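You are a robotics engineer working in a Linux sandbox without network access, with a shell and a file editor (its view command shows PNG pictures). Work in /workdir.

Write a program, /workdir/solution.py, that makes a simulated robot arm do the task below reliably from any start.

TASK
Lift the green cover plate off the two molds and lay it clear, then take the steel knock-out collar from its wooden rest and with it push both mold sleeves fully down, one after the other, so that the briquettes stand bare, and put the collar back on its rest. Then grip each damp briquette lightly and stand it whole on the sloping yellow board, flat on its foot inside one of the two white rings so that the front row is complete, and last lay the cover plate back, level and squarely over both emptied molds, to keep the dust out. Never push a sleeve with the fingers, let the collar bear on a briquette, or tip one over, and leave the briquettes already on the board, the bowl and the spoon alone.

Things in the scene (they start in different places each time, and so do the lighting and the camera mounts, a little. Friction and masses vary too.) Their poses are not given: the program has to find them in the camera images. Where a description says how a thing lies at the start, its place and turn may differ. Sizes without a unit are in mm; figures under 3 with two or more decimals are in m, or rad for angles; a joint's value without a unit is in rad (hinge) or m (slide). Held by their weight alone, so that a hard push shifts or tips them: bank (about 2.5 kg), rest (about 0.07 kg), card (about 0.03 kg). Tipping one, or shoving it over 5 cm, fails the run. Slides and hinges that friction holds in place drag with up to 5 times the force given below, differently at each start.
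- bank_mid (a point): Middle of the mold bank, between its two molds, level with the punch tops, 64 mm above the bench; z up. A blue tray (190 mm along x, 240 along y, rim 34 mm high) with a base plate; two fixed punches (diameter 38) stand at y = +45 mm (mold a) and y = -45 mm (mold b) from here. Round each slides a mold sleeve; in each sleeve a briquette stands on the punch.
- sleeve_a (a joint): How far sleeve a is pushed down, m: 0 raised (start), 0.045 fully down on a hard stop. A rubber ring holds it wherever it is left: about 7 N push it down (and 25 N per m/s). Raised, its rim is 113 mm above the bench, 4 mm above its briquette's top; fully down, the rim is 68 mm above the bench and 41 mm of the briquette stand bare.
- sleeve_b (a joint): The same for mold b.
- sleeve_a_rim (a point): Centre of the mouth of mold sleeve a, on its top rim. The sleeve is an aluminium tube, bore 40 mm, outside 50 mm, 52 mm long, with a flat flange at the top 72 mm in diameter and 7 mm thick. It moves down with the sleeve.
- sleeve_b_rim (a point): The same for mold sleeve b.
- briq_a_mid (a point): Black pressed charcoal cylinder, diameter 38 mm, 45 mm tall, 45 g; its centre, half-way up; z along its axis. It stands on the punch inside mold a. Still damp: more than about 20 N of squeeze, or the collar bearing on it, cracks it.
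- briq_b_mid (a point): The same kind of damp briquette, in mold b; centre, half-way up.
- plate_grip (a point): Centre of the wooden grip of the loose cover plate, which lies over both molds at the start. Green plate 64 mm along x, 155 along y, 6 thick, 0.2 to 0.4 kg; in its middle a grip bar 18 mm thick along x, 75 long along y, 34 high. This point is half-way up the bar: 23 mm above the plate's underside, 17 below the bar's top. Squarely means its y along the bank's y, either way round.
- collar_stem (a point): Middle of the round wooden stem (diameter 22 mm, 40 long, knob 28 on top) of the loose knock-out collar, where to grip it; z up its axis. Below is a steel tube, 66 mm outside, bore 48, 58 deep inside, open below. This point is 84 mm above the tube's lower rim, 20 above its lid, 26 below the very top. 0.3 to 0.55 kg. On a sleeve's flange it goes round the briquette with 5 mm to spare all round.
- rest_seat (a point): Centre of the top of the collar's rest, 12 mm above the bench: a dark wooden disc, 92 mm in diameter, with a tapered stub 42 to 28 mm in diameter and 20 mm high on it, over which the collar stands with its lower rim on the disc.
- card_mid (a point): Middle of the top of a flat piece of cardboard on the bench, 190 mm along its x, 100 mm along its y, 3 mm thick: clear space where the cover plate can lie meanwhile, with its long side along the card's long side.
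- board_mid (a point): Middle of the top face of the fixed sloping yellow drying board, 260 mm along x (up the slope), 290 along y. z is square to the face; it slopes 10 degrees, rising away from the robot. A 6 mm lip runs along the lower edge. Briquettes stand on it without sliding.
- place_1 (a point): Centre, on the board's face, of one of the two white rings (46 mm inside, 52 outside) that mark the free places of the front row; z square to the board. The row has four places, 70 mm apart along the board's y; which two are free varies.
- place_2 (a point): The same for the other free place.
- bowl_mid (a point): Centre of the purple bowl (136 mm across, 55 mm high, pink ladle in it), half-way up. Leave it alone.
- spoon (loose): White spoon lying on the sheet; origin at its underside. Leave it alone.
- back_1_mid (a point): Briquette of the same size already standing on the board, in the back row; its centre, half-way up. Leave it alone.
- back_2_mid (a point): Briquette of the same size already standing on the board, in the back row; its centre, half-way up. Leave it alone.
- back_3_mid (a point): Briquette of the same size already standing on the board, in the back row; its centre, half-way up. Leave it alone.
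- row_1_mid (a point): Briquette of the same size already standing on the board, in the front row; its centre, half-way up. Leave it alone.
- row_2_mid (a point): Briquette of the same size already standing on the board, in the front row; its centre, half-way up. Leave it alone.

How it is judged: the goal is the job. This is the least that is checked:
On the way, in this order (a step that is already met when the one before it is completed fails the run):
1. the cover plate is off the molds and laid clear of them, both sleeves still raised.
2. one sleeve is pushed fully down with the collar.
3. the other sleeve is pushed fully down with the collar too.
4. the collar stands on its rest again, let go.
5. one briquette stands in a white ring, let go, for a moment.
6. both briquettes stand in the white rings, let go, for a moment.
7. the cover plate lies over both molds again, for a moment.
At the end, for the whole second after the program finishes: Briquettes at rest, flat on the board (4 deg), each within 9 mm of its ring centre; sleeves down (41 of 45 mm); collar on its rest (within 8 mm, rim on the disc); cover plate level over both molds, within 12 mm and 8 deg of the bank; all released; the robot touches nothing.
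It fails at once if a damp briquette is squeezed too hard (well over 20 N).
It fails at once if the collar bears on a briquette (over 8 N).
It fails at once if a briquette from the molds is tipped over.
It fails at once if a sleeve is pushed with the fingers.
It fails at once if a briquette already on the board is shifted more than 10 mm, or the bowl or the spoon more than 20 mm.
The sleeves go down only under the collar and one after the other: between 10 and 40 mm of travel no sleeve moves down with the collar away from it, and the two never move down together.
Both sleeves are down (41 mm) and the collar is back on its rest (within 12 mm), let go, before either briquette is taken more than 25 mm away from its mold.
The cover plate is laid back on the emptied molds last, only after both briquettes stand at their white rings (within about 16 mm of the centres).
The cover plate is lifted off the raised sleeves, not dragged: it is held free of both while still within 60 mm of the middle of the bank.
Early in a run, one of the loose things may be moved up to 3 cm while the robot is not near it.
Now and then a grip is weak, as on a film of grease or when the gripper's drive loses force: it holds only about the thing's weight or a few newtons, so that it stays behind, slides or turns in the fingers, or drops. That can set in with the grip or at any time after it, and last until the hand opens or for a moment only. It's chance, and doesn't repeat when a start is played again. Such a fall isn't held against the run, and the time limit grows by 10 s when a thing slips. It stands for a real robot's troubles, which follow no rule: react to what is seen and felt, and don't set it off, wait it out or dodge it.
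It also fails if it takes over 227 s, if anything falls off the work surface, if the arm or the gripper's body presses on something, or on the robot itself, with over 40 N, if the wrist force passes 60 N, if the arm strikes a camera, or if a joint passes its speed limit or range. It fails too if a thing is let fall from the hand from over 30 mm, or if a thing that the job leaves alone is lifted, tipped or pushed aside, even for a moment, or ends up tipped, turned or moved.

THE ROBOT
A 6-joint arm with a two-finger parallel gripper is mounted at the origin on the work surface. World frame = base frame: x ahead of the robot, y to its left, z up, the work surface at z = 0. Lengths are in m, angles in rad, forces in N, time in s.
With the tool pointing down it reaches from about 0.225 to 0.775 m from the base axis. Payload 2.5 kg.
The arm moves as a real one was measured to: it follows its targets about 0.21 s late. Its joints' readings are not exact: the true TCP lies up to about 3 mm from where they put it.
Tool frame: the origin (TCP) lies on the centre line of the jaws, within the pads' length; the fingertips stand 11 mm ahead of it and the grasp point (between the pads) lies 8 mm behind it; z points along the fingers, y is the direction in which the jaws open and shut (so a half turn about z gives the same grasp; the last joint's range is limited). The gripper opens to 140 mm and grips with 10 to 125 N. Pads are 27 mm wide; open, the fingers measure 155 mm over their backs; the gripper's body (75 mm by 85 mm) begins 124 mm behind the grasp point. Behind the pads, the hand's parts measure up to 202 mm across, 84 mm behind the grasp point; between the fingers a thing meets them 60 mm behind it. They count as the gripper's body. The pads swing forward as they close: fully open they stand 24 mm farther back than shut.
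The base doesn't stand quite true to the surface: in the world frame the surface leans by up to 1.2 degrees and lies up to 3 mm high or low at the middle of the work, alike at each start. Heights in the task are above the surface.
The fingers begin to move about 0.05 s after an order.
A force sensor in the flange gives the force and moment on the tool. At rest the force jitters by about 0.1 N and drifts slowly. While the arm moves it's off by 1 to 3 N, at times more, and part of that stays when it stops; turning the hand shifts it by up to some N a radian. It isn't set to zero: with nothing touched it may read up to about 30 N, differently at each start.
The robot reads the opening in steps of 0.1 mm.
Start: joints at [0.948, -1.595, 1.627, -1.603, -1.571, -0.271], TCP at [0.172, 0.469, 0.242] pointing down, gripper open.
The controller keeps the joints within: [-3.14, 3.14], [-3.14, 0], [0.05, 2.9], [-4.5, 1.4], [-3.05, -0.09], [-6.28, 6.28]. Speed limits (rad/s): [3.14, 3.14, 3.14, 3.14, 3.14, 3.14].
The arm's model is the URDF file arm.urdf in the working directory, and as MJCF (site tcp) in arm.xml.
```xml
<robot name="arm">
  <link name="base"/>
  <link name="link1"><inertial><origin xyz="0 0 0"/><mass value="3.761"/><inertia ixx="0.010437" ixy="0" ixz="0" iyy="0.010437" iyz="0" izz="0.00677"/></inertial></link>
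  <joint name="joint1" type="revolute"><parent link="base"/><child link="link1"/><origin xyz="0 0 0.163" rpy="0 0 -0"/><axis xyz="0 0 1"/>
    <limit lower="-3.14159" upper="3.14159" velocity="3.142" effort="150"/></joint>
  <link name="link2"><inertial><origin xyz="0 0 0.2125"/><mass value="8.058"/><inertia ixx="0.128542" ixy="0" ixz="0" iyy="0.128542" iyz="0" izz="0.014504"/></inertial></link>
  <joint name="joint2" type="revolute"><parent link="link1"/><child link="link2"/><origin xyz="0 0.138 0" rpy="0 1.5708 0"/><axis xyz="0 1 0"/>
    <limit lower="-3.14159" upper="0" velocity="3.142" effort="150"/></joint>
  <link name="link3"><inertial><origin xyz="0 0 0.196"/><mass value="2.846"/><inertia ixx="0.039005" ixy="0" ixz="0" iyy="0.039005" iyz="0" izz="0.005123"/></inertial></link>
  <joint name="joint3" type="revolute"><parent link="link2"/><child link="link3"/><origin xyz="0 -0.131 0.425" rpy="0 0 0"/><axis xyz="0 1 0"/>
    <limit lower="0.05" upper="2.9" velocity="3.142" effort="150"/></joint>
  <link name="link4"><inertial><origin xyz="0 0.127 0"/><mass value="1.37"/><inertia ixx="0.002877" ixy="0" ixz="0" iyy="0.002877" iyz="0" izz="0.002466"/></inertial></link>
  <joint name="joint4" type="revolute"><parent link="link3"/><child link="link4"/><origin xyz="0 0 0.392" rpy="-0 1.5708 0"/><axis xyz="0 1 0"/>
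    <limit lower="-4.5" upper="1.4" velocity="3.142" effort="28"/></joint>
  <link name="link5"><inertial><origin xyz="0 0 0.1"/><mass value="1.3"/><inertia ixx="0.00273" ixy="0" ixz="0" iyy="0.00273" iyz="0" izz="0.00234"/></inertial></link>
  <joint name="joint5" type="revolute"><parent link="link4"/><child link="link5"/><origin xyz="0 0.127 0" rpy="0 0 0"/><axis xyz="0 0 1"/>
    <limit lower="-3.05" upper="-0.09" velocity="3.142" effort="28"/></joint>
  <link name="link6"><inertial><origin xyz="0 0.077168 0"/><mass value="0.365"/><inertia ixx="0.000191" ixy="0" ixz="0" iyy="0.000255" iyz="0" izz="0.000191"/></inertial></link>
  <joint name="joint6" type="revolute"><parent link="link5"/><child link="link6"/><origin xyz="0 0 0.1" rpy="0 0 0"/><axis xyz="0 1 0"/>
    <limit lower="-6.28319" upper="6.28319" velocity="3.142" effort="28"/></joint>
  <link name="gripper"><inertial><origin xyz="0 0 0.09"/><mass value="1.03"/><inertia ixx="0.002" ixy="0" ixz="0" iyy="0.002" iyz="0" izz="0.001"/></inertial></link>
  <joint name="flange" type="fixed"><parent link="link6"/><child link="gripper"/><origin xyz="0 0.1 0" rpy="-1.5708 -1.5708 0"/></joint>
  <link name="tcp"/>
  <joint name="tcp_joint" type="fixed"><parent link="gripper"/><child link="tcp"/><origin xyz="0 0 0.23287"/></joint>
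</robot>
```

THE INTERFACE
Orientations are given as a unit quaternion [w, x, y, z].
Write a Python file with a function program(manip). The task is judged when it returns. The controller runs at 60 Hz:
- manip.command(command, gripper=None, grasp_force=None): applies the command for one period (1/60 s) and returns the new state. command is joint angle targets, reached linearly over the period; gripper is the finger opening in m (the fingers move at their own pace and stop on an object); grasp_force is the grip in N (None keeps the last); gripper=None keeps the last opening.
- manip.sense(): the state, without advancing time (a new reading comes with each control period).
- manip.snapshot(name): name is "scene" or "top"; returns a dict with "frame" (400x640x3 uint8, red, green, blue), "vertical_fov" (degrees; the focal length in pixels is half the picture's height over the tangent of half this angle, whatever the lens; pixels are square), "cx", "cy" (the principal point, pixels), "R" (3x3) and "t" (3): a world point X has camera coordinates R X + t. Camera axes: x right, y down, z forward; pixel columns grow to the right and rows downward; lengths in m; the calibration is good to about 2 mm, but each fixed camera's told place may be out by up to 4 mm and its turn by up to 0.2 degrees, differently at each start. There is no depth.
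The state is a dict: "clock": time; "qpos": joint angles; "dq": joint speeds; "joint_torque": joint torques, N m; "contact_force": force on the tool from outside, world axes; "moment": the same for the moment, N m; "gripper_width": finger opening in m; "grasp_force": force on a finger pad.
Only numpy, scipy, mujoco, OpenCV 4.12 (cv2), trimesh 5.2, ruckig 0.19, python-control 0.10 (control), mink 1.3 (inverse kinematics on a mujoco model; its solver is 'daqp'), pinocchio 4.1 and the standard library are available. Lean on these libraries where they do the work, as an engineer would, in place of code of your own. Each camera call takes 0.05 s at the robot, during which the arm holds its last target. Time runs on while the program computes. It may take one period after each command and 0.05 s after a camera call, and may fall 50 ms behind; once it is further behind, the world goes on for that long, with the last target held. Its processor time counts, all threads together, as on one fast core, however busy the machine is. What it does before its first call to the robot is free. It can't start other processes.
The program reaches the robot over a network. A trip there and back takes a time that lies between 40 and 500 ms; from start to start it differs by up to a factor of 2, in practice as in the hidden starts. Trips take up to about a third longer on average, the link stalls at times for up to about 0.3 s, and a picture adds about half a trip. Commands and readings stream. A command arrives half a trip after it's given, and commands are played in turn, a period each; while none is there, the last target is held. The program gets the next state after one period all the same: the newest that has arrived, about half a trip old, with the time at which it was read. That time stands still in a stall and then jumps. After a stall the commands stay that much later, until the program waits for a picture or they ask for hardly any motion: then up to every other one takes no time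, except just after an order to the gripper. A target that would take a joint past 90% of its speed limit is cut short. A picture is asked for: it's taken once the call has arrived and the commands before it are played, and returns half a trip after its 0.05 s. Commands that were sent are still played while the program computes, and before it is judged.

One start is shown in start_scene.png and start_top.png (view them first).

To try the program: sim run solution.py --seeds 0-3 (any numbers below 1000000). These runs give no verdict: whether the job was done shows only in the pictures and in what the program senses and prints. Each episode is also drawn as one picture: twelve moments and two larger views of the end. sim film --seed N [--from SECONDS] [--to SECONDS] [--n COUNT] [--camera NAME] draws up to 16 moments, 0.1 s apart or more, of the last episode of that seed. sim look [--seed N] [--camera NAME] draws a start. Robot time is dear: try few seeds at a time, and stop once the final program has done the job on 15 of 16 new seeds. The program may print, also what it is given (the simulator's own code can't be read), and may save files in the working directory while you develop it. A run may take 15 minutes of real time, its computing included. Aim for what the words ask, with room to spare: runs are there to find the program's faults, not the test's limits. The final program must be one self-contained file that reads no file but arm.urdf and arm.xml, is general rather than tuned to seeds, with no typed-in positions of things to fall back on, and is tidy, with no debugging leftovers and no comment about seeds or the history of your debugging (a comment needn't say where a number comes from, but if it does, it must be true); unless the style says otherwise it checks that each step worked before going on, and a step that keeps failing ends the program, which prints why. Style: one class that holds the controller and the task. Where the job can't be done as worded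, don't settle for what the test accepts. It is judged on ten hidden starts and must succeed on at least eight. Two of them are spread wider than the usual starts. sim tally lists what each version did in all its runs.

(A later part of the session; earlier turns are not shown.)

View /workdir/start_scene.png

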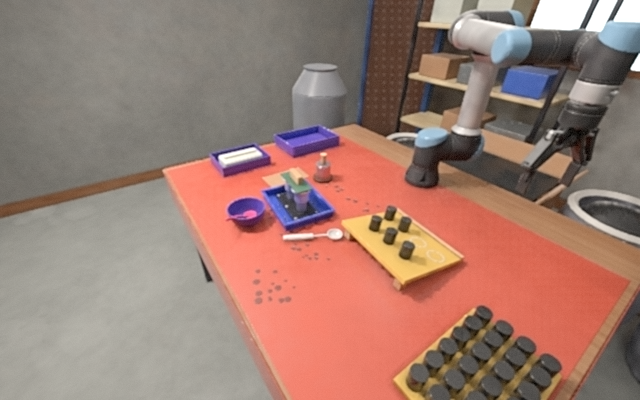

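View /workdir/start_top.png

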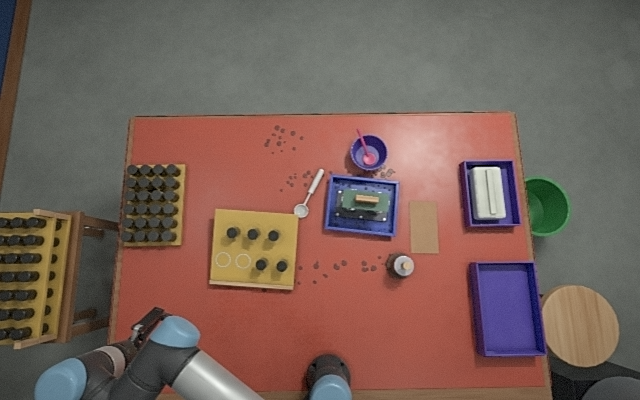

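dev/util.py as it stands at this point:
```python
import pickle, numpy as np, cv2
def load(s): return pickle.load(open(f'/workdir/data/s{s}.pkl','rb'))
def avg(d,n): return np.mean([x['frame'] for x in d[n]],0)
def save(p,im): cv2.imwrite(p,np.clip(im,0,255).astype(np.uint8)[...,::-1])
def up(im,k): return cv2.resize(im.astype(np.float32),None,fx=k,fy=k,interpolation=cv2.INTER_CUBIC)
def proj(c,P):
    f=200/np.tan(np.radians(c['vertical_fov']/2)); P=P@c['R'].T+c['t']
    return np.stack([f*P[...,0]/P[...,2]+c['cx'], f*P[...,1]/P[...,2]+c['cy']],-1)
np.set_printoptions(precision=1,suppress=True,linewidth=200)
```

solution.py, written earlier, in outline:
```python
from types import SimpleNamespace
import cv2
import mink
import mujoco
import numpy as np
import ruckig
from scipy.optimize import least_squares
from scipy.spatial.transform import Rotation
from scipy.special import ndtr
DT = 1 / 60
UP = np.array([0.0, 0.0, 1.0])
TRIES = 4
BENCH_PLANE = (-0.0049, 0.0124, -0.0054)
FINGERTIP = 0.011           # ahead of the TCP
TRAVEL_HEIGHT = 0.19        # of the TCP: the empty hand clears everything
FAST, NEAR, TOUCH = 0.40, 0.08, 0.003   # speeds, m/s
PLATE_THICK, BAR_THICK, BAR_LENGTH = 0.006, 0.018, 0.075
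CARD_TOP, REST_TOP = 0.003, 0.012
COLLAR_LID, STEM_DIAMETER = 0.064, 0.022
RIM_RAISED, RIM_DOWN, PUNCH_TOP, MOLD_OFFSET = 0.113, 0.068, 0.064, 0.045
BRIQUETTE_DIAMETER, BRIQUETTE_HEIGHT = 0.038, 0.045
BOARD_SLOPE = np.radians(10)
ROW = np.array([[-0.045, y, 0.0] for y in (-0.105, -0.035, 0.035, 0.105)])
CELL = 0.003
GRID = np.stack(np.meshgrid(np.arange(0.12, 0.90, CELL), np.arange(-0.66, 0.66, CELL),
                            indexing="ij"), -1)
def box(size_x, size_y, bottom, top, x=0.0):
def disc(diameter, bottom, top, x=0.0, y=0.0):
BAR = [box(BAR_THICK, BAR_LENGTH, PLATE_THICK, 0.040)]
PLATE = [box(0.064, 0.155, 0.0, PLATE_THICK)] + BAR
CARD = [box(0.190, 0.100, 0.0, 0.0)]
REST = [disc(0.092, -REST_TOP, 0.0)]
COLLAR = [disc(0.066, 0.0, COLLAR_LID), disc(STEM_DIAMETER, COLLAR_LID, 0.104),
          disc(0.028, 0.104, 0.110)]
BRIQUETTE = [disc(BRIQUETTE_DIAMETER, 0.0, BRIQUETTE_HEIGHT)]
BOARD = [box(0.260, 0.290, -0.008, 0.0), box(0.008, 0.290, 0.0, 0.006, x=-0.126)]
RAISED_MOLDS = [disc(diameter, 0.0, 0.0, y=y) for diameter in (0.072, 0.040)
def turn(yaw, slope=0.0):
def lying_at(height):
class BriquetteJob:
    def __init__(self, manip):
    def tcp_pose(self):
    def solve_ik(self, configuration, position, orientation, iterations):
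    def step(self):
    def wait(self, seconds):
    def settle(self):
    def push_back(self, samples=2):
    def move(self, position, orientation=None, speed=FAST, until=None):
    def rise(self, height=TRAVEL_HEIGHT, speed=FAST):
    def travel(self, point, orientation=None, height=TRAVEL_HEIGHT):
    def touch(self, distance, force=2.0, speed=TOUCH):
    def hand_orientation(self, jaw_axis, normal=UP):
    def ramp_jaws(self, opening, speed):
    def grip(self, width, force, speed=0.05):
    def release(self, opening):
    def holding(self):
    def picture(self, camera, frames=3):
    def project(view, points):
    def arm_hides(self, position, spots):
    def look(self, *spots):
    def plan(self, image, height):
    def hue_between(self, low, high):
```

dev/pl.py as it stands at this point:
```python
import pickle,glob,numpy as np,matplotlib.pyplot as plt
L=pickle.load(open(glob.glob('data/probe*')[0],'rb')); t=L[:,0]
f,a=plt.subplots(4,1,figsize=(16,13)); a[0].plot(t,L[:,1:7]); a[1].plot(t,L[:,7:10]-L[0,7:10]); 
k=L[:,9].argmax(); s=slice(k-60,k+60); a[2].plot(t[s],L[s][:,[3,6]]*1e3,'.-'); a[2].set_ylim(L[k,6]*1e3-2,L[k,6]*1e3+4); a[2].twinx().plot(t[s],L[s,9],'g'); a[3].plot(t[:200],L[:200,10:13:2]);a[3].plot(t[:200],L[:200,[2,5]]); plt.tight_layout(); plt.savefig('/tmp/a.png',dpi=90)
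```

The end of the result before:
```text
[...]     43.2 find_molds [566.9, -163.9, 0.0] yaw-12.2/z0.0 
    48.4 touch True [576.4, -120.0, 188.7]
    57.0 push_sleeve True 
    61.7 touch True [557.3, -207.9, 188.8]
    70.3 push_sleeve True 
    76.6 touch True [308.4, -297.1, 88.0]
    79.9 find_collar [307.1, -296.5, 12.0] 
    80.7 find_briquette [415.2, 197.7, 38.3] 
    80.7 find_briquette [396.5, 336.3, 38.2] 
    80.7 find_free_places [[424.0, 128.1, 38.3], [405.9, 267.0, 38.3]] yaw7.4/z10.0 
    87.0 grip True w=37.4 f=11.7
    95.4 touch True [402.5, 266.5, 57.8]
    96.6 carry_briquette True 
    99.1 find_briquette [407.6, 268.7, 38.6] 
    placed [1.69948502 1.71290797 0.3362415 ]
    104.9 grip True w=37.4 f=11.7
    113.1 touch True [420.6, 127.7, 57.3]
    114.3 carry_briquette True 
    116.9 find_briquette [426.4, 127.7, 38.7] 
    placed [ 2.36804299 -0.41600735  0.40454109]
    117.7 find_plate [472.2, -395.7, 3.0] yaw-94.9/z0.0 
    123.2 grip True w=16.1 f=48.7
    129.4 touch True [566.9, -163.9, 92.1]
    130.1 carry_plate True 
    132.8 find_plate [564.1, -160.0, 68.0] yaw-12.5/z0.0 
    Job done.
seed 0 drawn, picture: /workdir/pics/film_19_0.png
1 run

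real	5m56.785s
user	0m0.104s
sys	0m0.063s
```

View /workdir/pics/film_19_0.png

```bash
cd /workdir; cat > dev/rv.py <<'E'
import sys,pickle; sys.path[:0]=['/workdir','/workdir/dev']
import os; os.chdir('/workdir')
from util import save,up
from solution import *
np.set_printoptions(precision=2,suppress=True,linewidth=200)
class M:
    def sense(s): return dict(qpos=np.array([0.948,-1.595,1.627,-1.603,-1.571,-0.271]),gripper_width=.14,contact_force=np.zeros(3),clock=0,grasp_force=0)
def run(s): return pickle.load(open(f'data/run{s}.pkl','rb'))
def mk(v):
    t,c,eye,mat,im=v; rgb=im.astype(np.float32)/1020
    return SimpleNamespace(t=t,cam=c,eye=eye,matrix=mat,rgb=rgb,hsv=cv2.cvtColor(rgb,cv2.COLOR_RGB2HSV),ycc=cv2.GaussianBlur(cv2.cvtColor(rgb,cv2.COLOR_RGB2YCrCb),(0,0),.6))
J=BriquetteJob(M())
def crop(v,p,shape=None,pose=None,r=32,k=6):
    lo=(J.project(v,np.array(p))-r).astype(int); im=np.clip(up(v.rgb[lo[1]:lo[1]+2*r,lo[0]:lo[0]+2*r]*255,k),0,255).astype(np.uint8)
    if shape:
        for o in J.outlines(v,shape,*pose): cv2.polylines(im,[(((o-lo+.5)*k-.5)*16).astype(np.int32)],True,(0,255,255),1,cv2.LINE_AA,4)
    return im
def mont(ims,n=4):
    ims=ims+[ims[0]*0]*(-len(ims)%n); return np.vstack([np.hstack(ims[i:i+n]) for i in range(0,len(ims),n)])
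def sheet(s):
    ims=[]
    for v in map(mk,run(s)['views']):
        im=np.ascontiguousarray(up(v.rgb[90:330,160:500]*255,1.2).clip(0,255).astype(np.uint8)); cv2.putText(im,'%.1f'%v.t,(5,20),0,.6,(255,255,255),2); ims.append(im)
    return mont(ims)
def plot(s,a=0,b=999):
    import matplotlib.pyplot as plt
    L=run(s)['log']; L=L[(L[:,0]>a)&(L[:,0]<b)]; t=L[:,0]; f,ax=plt.subplots(4,1,figsize=(18,12),sharex=True)
    ax[0].plot(t,L[:,1:4]); ax[1].plot(t,L[:,10:13]-L[0,10:13]); ax[2].plot(t,L[:,13:16]-L[0,13:16]); ax[3].plot(t,L[:,16]*1e3,t,L[:,17],t,L[:,18]*1e3)
    for x in ax: x.grid()
    plt.tight_layout(); plt.savefig('/tmp/p.png',dpi=90)
E
cd dev; python3 -c "
from rv import *
save('/tmp/a.png',sheet(0)); plot(0)"
```

View /tmp/a.png

View /tmp/p.png

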